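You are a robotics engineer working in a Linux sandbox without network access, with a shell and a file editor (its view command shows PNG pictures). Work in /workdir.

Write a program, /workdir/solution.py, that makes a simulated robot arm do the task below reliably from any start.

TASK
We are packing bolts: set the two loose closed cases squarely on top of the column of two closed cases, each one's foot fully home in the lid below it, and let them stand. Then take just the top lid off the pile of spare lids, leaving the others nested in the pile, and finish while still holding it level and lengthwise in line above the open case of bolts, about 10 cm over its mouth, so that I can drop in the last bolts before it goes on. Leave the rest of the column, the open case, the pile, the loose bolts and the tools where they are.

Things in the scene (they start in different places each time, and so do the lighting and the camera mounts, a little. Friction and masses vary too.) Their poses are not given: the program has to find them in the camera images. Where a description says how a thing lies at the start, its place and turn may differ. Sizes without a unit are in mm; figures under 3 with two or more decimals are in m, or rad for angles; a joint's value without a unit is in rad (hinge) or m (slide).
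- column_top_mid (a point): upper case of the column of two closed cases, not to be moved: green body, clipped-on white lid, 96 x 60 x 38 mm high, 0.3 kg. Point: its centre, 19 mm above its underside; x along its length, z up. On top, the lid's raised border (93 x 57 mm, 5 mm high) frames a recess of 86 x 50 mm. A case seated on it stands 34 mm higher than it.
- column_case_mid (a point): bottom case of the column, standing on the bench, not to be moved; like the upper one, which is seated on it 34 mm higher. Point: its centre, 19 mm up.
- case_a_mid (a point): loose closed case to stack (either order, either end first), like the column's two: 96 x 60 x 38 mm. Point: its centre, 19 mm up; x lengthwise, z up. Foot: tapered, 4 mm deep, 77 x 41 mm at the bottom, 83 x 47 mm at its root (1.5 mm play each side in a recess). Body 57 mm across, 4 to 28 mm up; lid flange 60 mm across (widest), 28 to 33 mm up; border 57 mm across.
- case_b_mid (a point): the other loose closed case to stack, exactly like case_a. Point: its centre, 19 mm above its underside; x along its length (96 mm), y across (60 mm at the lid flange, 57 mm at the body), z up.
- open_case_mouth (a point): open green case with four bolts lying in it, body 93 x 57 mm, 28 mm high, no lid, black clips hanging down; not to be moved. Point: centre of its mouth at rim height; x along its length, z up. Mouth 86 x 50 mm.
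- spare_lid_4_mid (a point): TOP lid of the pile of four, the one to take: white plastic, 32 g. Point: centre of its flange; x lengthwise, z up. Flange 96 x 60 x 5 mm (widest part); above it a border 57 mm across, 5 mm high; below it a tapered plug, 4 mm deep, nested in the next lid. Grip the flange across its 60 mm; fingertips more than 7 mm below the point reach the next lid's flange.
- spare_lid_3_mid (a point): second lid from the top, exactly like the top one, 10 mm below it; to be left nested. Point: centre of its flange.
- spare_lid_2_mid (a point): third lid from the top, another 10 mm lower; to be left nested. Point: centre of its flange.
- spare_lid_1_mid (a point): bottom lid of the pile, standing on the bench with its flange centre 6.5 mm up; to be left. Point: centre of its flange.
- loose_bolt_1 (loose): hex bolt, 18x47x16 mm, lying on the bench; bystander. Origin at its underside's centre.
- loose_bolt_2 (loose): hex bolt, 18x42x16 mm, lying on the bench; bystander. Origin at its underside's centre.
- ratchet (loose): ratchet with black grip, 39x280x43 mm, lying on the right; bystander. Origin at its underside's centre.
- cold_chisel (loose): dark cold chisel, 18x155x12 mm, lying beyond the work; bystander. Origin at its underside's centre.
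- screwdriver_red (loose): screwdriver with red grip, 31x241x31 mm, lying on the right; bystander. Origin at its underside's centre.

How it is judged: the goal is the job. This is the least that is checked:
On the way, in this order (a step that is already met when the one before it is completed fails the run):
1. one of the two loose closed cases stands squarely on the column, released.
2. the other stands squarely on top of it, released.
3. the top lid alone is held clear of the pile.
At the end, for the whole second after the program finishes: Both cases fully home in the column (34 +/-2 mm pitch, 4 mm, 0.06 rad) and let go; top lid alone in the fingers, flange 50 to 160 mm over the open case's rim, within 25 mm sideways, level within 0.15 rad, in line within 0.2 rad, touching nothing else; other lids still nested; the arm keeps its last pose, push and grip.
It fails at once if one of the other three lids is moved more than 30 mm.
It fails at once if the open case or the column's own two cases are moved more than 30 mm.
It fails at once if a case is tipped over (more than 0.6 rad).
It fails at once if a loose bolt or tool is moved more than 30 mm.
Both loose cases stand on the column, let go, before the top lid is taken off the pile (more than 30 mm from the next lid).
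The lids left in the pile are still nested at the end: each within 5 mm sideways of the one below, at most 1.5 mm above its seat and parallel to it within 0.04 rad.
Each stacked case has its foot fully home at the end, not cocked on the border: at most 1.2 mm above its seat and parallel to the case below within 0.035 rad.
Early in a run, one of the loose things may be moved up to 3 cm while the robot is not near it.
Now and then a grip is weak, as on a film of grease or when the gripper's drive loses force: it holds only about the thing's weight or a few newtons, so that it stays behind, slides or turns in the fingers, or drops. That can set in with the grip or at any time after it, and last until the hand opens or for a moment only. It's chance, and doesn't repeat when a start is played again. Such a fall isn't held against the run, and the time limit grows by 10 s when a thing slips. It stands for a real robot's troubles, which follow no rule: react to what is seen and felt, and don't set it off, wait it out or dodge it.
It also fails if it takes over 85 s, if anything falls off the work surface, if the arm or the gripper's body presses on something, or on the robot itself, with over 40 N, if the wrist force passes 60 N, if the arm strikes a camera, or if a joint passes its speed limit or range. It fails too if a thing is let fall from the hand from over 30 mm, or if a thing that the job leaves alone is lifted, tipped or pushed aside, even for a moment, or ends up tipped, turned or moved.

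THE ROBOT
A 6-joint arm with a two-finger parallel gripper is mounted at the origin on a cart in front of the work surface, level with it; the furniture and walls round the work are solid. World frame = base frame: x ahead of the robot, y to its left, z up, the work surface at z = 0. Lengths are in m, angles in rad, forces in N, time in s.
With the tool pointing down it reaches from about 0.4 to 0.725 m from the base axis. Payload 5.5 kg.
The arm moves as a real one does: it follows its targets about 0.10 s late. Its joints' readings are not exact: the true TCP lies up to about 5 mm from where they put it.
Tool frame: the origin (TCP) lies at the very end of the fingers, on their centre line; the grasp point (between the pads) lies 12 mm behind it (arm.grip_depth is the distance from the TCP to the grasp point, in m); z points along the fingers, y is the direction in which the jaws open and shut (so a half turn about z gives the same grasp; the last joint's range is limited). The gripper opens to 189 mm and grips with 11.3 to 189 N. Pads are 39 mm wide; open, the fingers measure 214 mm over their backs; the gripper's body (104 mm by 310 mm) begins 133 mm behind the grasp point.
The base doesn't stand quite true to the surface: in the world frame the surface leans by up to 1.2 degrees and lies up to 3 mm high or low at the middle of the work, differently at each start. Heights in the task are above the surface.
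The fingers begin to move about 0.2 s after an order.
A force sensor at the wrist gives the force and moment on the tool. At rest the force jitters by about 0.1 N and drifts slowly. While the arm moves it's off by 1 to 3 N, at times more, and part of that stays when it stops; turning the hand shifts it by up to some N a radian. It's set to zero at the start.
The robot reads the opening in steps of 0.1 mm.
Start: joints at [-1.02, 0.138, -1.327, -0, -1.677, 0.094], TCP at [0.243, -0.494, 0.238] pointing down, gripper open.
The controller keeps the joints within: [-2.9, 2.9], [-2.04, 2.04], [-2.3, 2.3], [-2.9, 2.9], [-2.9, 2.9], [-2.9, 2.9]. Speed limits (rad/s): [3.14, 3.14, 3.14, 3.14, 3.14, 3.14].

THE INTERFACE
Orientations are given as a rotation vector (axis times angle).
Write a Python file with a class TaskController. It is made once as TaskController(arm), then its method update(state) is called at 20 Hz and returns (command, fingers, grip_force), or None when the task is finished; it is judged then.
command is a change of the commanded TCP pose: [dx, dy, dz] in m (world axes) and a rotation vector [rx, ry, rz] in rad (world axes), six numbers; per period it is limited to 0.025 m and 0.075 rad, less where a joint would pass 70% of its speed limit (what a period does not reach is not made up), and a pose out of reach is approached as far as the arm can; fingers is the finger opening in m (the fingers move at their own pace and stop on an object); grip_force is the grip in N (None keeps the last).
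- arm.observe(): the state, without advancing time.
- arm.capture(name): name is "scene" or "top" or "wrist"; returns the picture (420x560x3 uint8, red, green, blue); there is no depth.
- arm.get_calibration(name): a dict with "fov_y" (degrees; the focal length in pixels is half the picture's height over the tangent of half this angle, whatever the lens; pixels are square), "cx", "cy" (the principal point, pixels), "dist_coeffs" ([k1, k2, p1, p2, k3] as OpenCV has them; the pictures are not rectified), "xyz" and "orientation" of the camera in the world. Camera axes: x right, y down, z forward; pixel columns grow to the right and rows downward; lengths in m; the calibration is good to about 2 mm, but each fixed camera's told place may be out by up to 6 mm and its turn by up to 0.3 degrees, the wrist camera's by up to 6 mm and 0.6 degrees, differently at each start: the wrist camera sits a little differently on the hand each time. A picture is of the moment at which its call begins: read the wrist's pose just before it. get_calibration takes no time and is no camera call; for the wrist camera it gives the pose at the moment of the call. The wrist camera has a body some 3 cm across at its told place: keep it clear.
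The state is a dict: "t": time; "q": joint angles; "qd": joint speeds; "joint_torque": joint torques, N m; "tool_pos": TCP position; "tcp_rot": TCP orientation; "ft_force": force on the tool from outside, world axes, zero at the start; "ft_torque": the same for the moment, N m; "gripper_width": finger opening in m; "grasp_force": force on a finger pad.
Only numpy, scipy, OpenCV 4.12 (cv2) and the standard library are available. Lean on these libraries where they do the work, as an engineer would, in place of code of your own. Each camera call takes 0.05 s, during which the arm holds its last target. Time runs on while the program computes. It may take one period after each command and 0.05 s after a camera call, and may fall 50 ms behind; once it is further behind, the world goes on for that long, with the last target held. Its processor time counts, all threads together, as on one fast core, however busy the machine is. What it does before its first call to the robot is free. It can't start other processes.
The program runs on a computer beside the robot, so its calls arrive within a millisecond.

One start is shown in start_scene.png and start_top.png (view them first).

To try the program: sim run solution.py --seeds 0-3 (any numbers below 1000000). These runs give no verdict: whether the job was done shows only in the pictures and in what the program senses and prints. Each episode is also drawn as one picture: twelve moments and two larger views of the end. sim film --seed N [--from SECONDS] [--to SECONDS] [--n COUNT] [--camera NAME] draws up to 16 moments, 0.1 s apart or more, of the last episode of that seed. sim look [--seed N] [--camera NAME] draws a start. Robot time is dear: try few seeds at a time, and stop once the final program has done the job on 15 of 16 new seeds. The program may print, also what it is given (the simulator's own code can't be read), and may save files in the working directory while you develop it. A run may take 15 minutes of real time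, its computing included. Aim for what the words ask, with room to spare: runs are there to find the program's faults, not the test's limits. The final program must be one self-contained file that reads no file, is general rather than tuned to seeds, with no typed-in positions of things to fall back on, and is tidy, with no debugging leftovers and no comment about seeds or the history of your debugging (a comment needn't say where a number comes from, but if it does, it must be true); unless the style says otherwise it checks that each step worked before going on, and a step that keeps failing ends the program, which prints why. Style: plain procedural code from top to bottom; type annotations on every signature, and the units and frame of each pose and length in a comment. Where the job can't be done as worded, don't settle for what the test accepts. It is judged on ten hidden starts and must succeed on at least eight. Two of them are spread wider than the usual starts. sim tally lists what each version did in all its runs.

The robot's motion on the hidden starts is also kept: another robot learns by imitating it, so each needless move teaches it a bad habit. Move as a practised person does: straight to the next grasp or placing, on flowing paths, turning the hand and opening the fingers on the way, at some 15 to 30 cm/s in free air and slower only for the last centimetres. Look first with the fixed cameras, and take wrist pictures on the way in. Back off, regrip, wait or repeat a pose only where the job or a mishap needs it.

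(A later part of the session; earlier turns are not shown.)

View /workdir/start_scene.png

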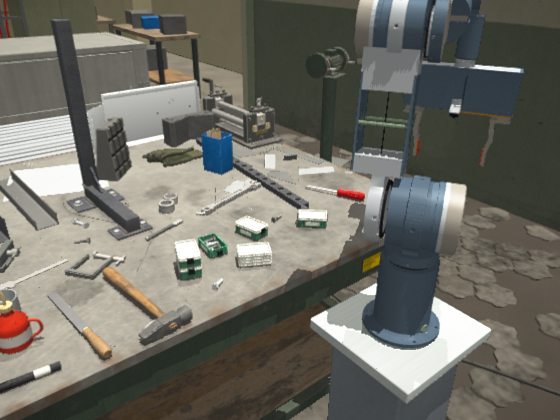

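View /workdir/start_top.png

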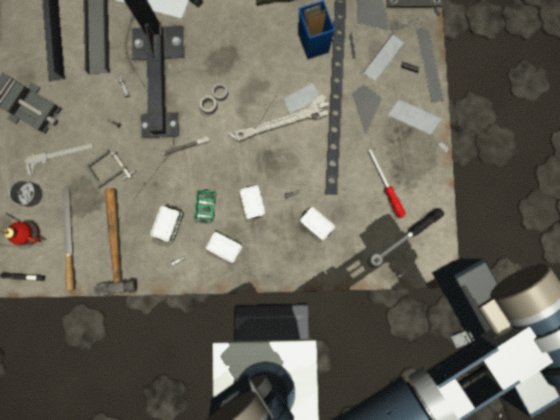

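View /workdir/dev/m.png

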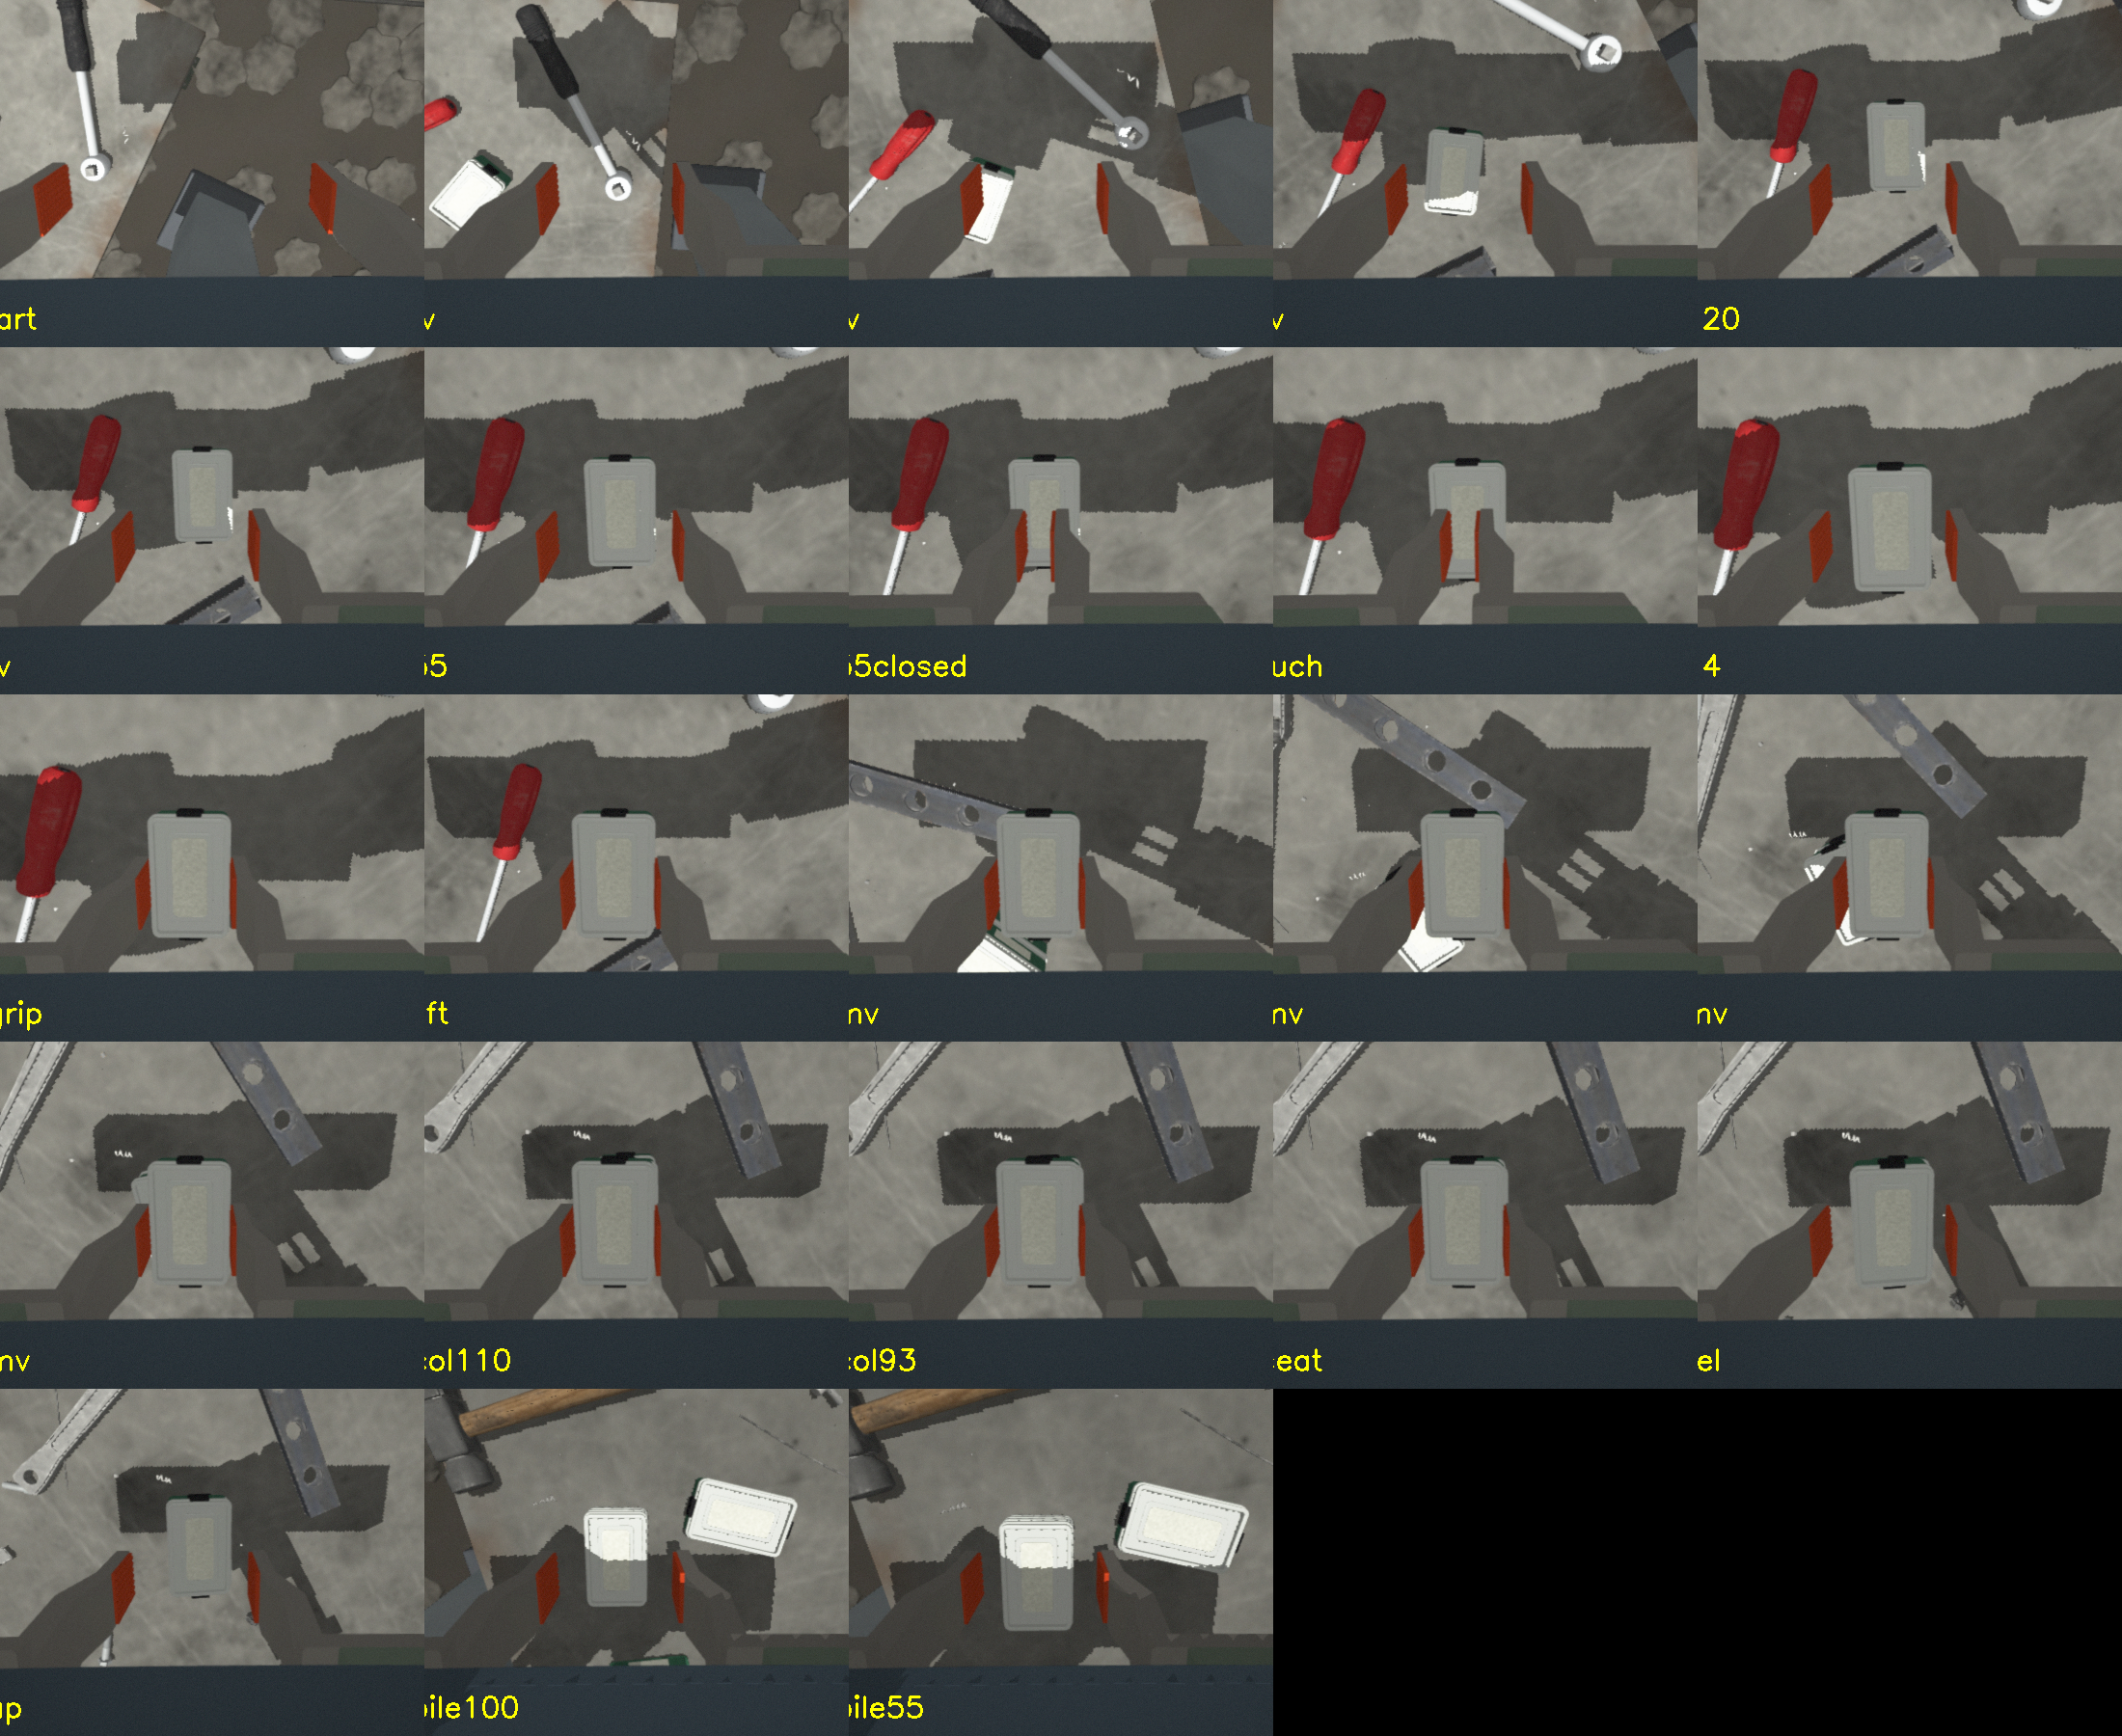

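```bash
cd /workdir; python3 -c "
import pickle,cv2,numpy as np
log,pics=pickle.load(open('dev/probe2.pkl','rb'))
W=[p for p in pics if p[1]=='wrist']
ims=[cv2.resize(W[i][4][165:335,175:335,::-1],None,fx=4,fy=4,interpolation=cv2.INTER_CUBIC) for i in (6,9,11,16,19,22)]
ims=[np.clip(i*1.5,0,255).astype('uint8') for i in ims]
cv2.imwrite('dev/m.png',np.vstack([np.hstack(ims[:3]),np.hstack(ims[3:])]))
"; tail -n +355 dev/o.txt | head -40 | tr -s ' '
```

View /workdir/dev/m.png

View /workdir/pics/film_3_0.png

```text
17.50 [648. -79. 93.] [ 0.88 -0.39 2.27] [-2.7 -0.4 -3.6] 0.04 59.7 29.9 0.46
17.55 [648. -79. 93.] [ 0.6 -0.37 1.44] [-2.4 -0.2 -3.5] 0.04 59.7 29.9 0.46
17.60 [648. -79. 93.] [ 0.46 -0.37 1.1 ] [-2.6 -0.5 -3.1] 0.04 59.7 29.9 0.46
17.65 [648. -79. 93.] [ 0.35 -0.37 0.91] [-2.6 -0.4 -3. ] 0.04 59.7 29.9 0.46
17.70 [648. -79. 93.] [ 0.28 -0.35 0.77] [-2.5 -0.3 -2.7] 0.04 59.7 29.9 0.46
17.75 [648. -79. 93.] [ 0.21 -0.36 0.67] [-2.6 -0.3 -2.8] 0.04 59.7 29.9 0.46
17.85 [648. -79. 92.5] [ 0.13 -0.35 1.02] [-2.6 -0.1 -2.7] 0.04 59.7 29.9 0.46
17.90 [648. -79. 92.] [ 0.12 -0.35 1.33] [-2.6 -0.1 -2.4] 0.04 59.7 29.9 0.46
17.95 [648. -79. 91.5] [ 0.13 -0.36 1.49] [-2.5 0. -2.4] 0.04 59.7 29.9 0.46
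18.00 [648. -79. 91.] [ 0.14 -0.35 1.58] [-2.4 -0. -2.3] 0.04 59.7 29.9 0.46
18.05 [648. -79. 90.5] [ 0.16 -0.35 1.69] [-2.7 -0.2 -1.6] 0.04 59.7 29.9 0.46
18.10 [648. -79. 90.] [ 0.13 -0.37 1.59] [-2.4 -0.3 -2.5] 0.04 59.7 29.9 0.46
18.15 [648. -79. 89.5] [ 0.07 -0.35 1.47] [-2.3 -0.2 -2.5] 0.04 59.7 29.9 0.46
18.20 [648. -79. 89.] [ 0.03 -0.36 1.4 ] [-2.5 -0.3 -2.7] 0.04 59.7 29.9 0.46
18.25 [648. -79. 88.5] [ 0.03 -0.35 1.38] [-2.8 -0.4 -1.3] 0.04 59.7 29.9 0.46
18.30 [648. -79. 88.] [ 0.2 -0.34 1.67] [-3.6 0.8 8.6] 0.04 59.7 29.9 0.46
18.35 [648. -79. 88.] [ 0.26 -0.34 1.58] [-5.1 2.2 14.4] 0.04 59.7 29.9 0.46
18.40 [648. -79. 88.] [ 0.32 -0.34 1.55] [-5.4 2.3 15.9] 0.04 59.7 29.9 0.46
18.45 [648. -79. 88.] [ 0.38 -0.35 1.55] [-5.7 1.8 16. ] 0.04 59.7 29.9 0.46
18.50 [648. -79. 88.] [ 0.4 -0.33 1.54] [-5.9 1.9 16. ] 0.04 59.7 29.9 0.46
18.55 [648. -79. 88.] [ 0.4 -0.35 1.55] [-5.7 2.3 16. ] 0.04 59.7 29.9 0.46
18.65 [648. -79. 88.] [ 0.4 -0.36 1.54] [-5.7 2.4 15.7] 0.09 59.7 29.9 0.46
18.70 [648. -79. 88.] [ 0.4 -0.34 1.54] [-5.6 2.3 15.9] 0.09 59.7 29.9 0.46
18.75 [648. -79. 88.] [ 0.39 -0.35 1.54] [-5.7 2.3 15.8] 0.09 59.7 29.9 0.46
18.80 [648. -79. 88.] [ 0.41 -0.34 1.55] [-5.8 2.3 15.6] 0.09 59.7 29.9 0.46
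18.85 [648. -79. 88.] [ 0.47 -0.37 1.12] [-2.1 0.1 -0.4] 0.09 66.3 0.0 0.46
18.90 [648. -79. 88.] [ 0.33 -0.35 0.76] [-2.3 -0.1 -0.3] 0.09 78.3 0.0 0.46
18.95 [648. -79. 88.] [ 0.18 -0.36 0.59] [-2.2 -0.1 -0.2] 0.09 85.8 0.0 0.46
19.00 [648. -79. 88.] [ 0.11 -0.35 0.51] [-2.4 -0.7 0. ] 0.09 88.6 0.0 0.46
19.05 [648. -79. 88.] [ 0.08 -0.35 0.46] [-2. -0.5 0.1] 0.09 89.5 0.0 0.46
19.10 [648. -79. 88.] [ 0.07 -0.36 0.45] [-2.1 -0.4 0.1] 0.09 89.8 0.0 0.46
19.15 [648. -79. 88.] [ 0.06 -0.35 0.45] [-2. -0.5 -0. ] 0.09 89.9 0.0 0.46
19.20 [648. -79. 88.] [ 0.06 -0.36 0.44] [-2. -0.6 0.1] 0.09 89.9 0.0 0.46
19.25 [648. -79. 88.] [ 0.06 -0.36 0.44] [-2.2 -0.4 0. ] 0.09 89.9 0.0 0.46
19.30 [648. -79. 88.] [ 0.07 -0.34 0.44] [-2.4 -0.5 0.1] 0.09 89.9 0.0 0.46
19.35 [648. -79. 88.] [ 0.07 -0.36 0.44] [-2.2 -0.4 0.1] 0.09 89.9 0.0 0.46
19.45 [648. -79. 89.] [ 0.07 -0.36 -0.61] [-2.4 -0.5 0.2] 0.09 89.9 0.0 0.46
19.50 [648. -79. 92.] [ 0.07 -0.35 -3.56] [-2.3 -0.4 0.1] 0.09 89.9 0.0 0.46
19.55 [648. -79. 96.5] [-0.08 -0.35 -8.06] [ 0.1 -0.7 -0.2] 0.09 89.9 0.0 0.46
19.60 [648. -79. 102.3] [ -2.1 -0.26 -13.32] [-3.2 0. -4. ] 0.09 89.9 0.0 0.46
```

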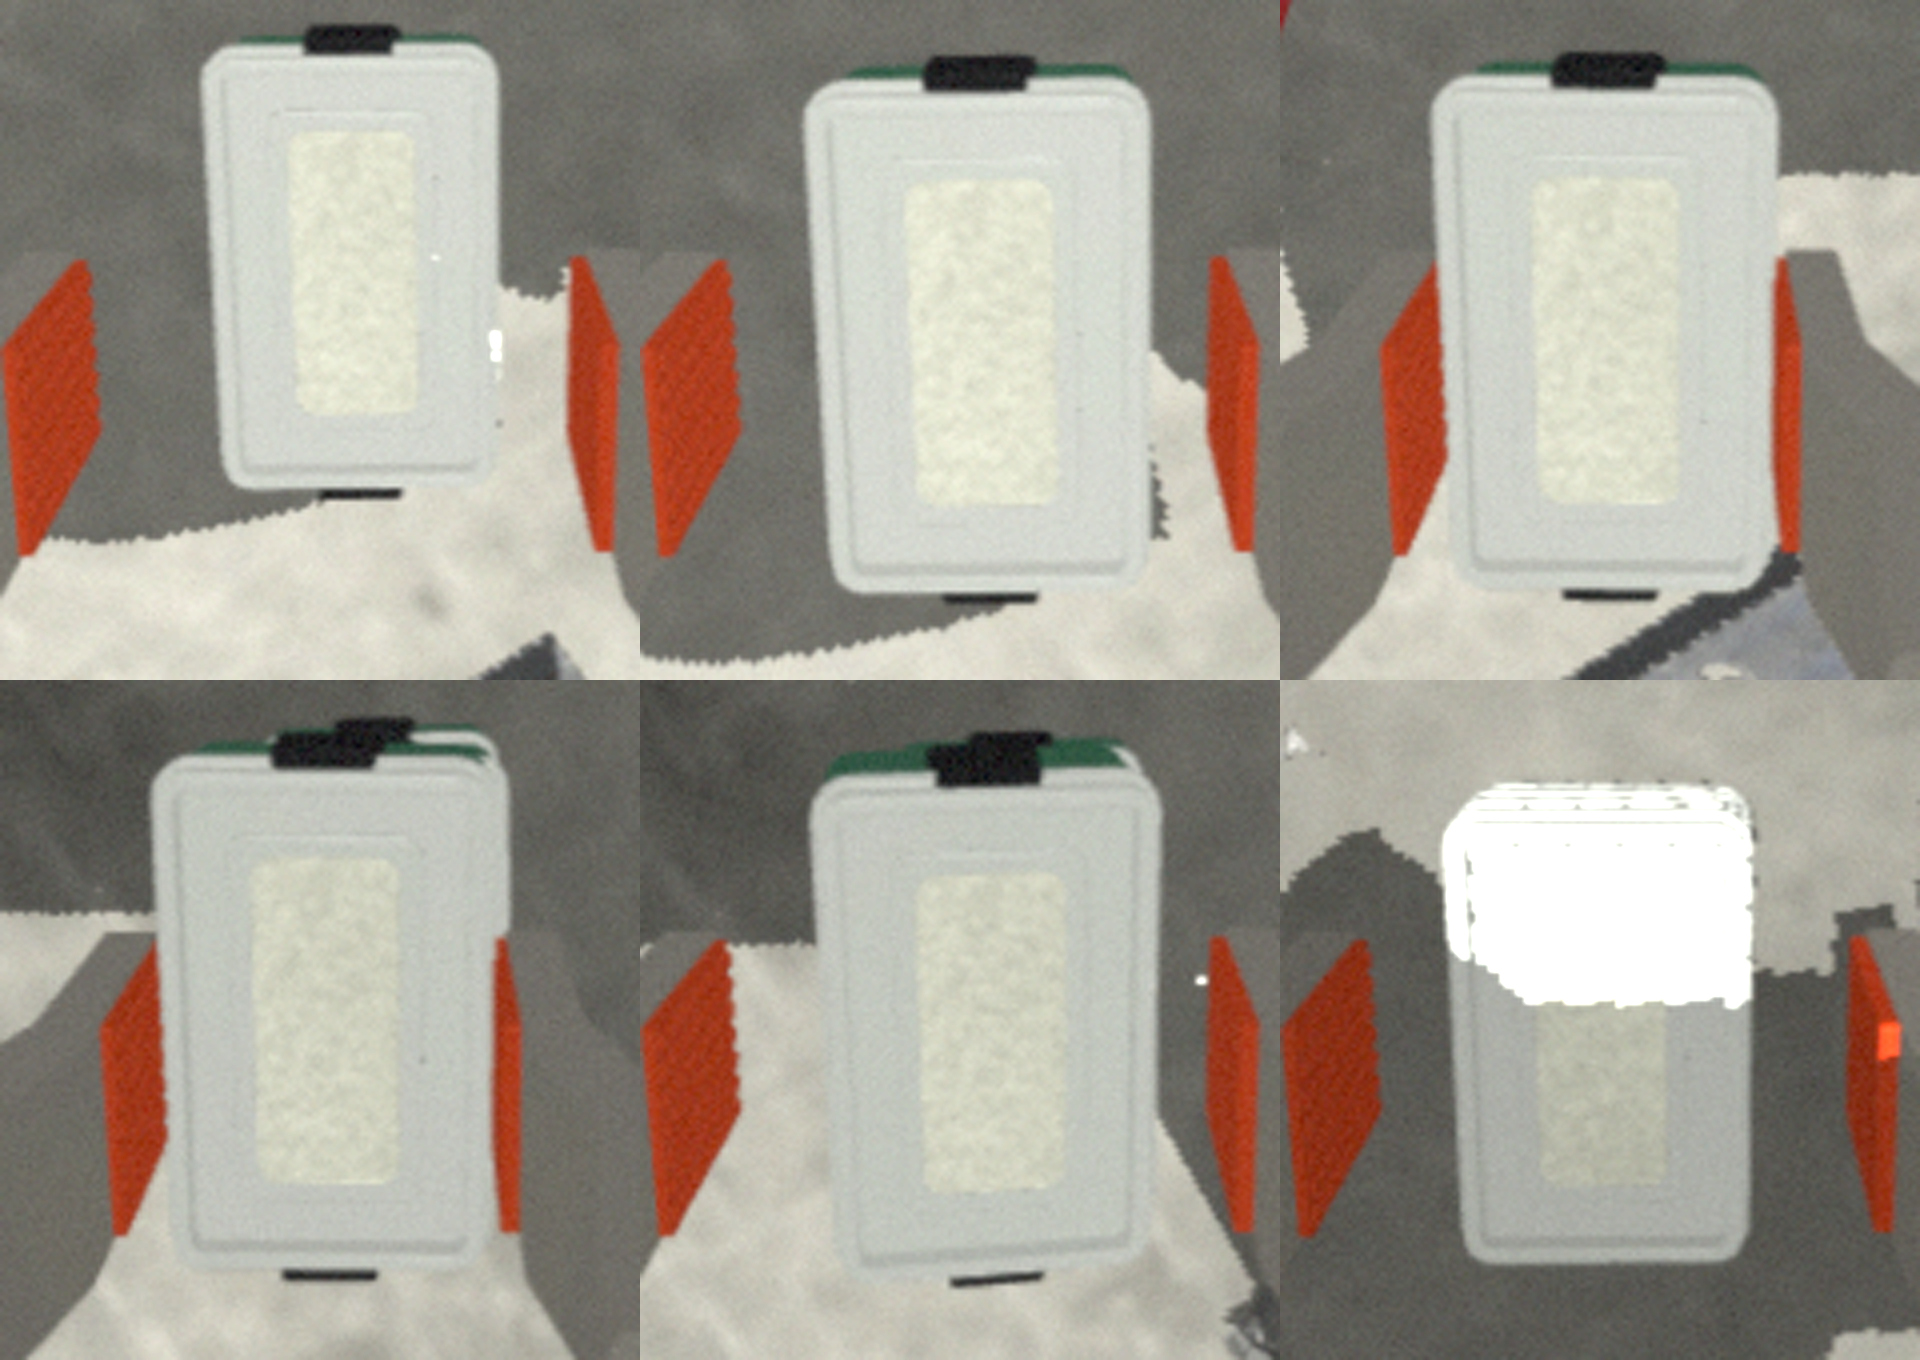

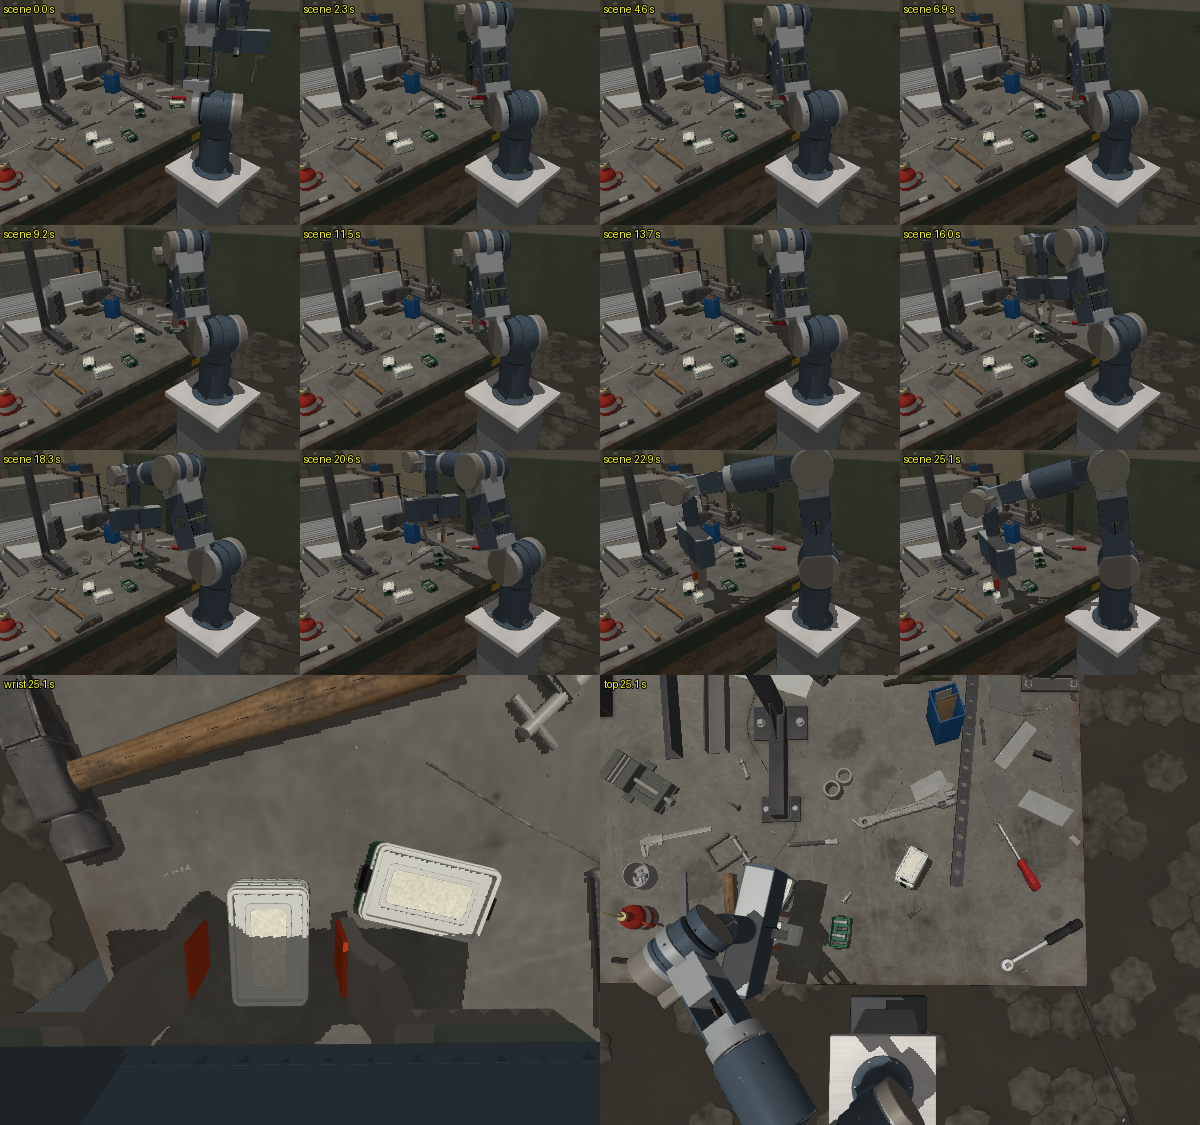

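```bash
cd /workdir; cat > dev/pad.py <<'E'
import pickle,cv2,numpy as np,glob
from scipy.spatial.transform import Rotation as Ro
from scipy.optimize import least_squares
from scipy.ndimage import map_coordinates
np.set_printoptions(precision=3,suppress=True,linewidth=200)
log,pics=pickle.load(open('dev/probe2.pkl','rb'))
W=[p for p in pics if p[1]=='wrist']
data=[(0,W[i][2],W[i][3],W[i][4]) for i in (0,1,4,6,7,9,19,20,21,22)]
d=pickle.load(open(sorted(glob.glob('dev/p_*'))[1],'rb')); data.append((1,d['st'],d['wrist'][1],d['wrist'][0]))
st,c=data[0][1:3]
R=Ro.from_rotvec(st['tcp_rot']); Rc0=R.inv()*Ro.from_rotvec(c['orientation']); pc0=R.inv().apply(c['xyz']-st['tool_pos'])
f=210/np.tan(np.radians(c['fov_y']/2));K=np.array([[f,0,c['cx']],[0,f,c['cy']],[0,0,1]]);D=c['dist_coeffs']
def proj(X,e):
    Rc=Ro.from_rotvec(np.radians(e[3:]))*Rc0
    return cv2.projectPoints(Rc.inv().apply(X-pc0-e[:3]*1e-3),np.zeros(3),np.zeros(3),K,D)[0][:,0]
def box(w,s,g):
    hx,y0,y1,L=g[:4]*1e-3
    return np.array([[x,s*(w/2+y),z] for x in(-hx,hx) for y in(y0,y1) for z in(-L,0)])
x=np.r_[19.5,0,3.5,36,0,np.zeros(12)]
for it,rng in enumerate((9,6,3,2,2)):
    obs=[]
    for sd,st,c,im in data:
        ch=im[...,0].astype('f4')-im[...,1]; e=x[5+6*sd:11+6*sd]
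        for s in(-1,1):
            u=proj(box(st['gripper_width'],s,x),e); h=cv2.convexHull(u.astype('f4'),returnPoints=False)[:,0]
            for a,b in zip(h,np.roll(h,-1)):
                L=np.linalg.norm(u[b]-u[a])
                if L<8: continue
                t=np.arange(3,L-3,1.5)/L; P=u[a]+t[:,None]*(u[b]-u[a]); n=(u[b]-u[a])[::-1]*[1,-1]/L
                if n@(u[a]-u.mean(0))<0:n=-n
                o=np.arange(-rng-1,rng+1.01,.25); Q=P[:,None]+o[None,:,None]*n
                pr=map_coordinates(ch,[Q[...,1],Q[...,0]],order=1); g=np.clip(pr[:,:-8]-pr[:,8:],0,None); k=g.argmax(1)
                wv=np.clip(g-0.5*g.max(1,keepdims=True),0,None); off=(wv*o[4:-4]).sum(1)/(wv.sum(1)+1e-9)
                ok=g.max(1)>25
                obs.append((sd,st['gripper_width'],s,a,b,t[ok],n,(P+off[:,None]*n)[ok]))
    def res(x,sep=False):
        r=[]
        for sd,w,s,a,b,t,n,H in obs:
            B=box(w,s,x); u=proj(B[[a,b]],x[5+6*sd:11+6*sd]); r.append(((H-(u[0]+t[:,None]*(u[1]-u[0])))@n-x[4])/.3)
        if sep: return r
        return np.r_[np.concatenate(r),x[5:]/np.tile([3,3,3,.3,.3,.3],2),x[4]/.1]
    S=least_squares(res,x,loss='soft_l1'); x=S.x; print(x,np.std(S.fun)*.3)
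print(np.sqrt(np.diag(np.linalg.inv(S.jac.T@S.jac))))
import collections
A=collections.defaultdict(list)
for o,r in zip(obs,res(x,True)):
    if len(r):A[(o[2],o[3],o[4])].append(round(float(np.median(r))*.3,2))
for k in sorted(A):print(k,A[k])
# finger outline on the plane x=+19.5
im=W[6][4]; ys,zs=np.meshgrid(np.arange(-130,130,.25),np.arange(-150,20,.25))
u=proj(np.c_[np.full(ys.size,19.5),ys.ravel(),zs.ravel()]*1e-3,x[5:11]).reshape(*ys.shape,2).astype('f4')
o=cv2.remap(im[...,::-1].copy(),u[...,0],u[...,1],1); o=np.clip(o*2.0,0,255).astype('uint8'); o[::80]=(0,255,255);o[:,40::80]=(0,255,255)
cv2.imwrite('dev/m.png',o)
E
python3 dev/pad.py
```

View /workdir/dev/m.png

```text
[17.562 -0.221  3.021 43.029 -0.178 -2.769 -4.413  2.62  -0.628  1.734 -0.258 -1.972 -6.199  0.295 -1.915  1.406 -0.67 ] 2.031618613530434
[17.546 -0.286  2.993 44.35  -0.291  3.266 -4.321  4.75  -0.678  0.174 -0.056  3.004  1.311  4.043 -0.57   0.075 -0.045] 0.29806086422021266
[17.511 -0.092  2.834 44.3   -0.038  3.693 -4.339  4.908 -0.675  0.083 -0.074  2.889  1.041  3.975 -0.596  0.1   -0.128] 0.29009353239982044
[17.514 -0.094  2.834 44.307 -0.042  3.727 -4.337  4.921 -0.672  0.075 -0.079  2.875  1.022  3.967 -0.6    0.104 -0.129] 0.2723638786668983
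[17.51  -0.093  2.835 44.297 -0.039  3.695 -4.34   4.911 -0.674  0.083 -0.077  2.877  1.031  3.973 -0.598  0.104 -0.128] 0.2726387723993208
[0.039 0.07  0.065 0.111 0.098 0.348 0.084 0.187 0.019 0.092 0.021 0.593 0.38  0.291 0.075 0.156 0.043]
(-1, np.int32(1), np.int32(0)) [0.38, -0.34, -0.34, -0.12, -0.12, -0.11, -0.33, -0.31, -0.1, -0.16, 0.14]
(-1, np.int32(2), np.int32(6)) [-0.18, -0.0, -0.01, 0.01, -0.01, 0.0, -0.0, 0.0, -0.01, -0.03, -0.05]
(-1, np.int32(5), np.int32(1)) [-0.06, -0.18, 0.09, 0.1, -0.14, 0.08, -0.11, -0.1, 0.14, 0.13, -0.02]
(-1, np.int32(6), np.int32(7)) [-0.2, -0.05, -0.13, -0.1, -0.08, -0.1, -0.09, -0.07, -0.09, -0.1, 0.13]
(1, np.int32(0), np.int32(1)) [0.3, 0.12, -0.07, -0.05, -0.05, 0.24, 0.02, 0.23, 0.22, 0.37]
(1, np.int32(0), np.int32(4)) [0.07]
(1, np.int32(1), np.int32(5)) [0.1, -0.09, -0.14, -0.12, 0.08, 0.1, 0.1, 0.11, 0.07, 0.08]
(1, np.int32(3), np.int32(2)) [-1.17]
(1, np.int32(4), np.int32(5)) [-0.05]
(1, np.int32(6), np.int32(2)) [0.28, 0.02, 0.03, 0.05, 0.03, 0.05, 0.02, 0.08, 0.08, 0.06]
(1, np.int32(7), np.int32(3)) [-1.43]
(1, np.int32(7), np.int32(6)) [0.5, 0.09, 0.1, 0.07, 0.14, 0.09, 0.1, 0.08, 0.07, 0.32]
```

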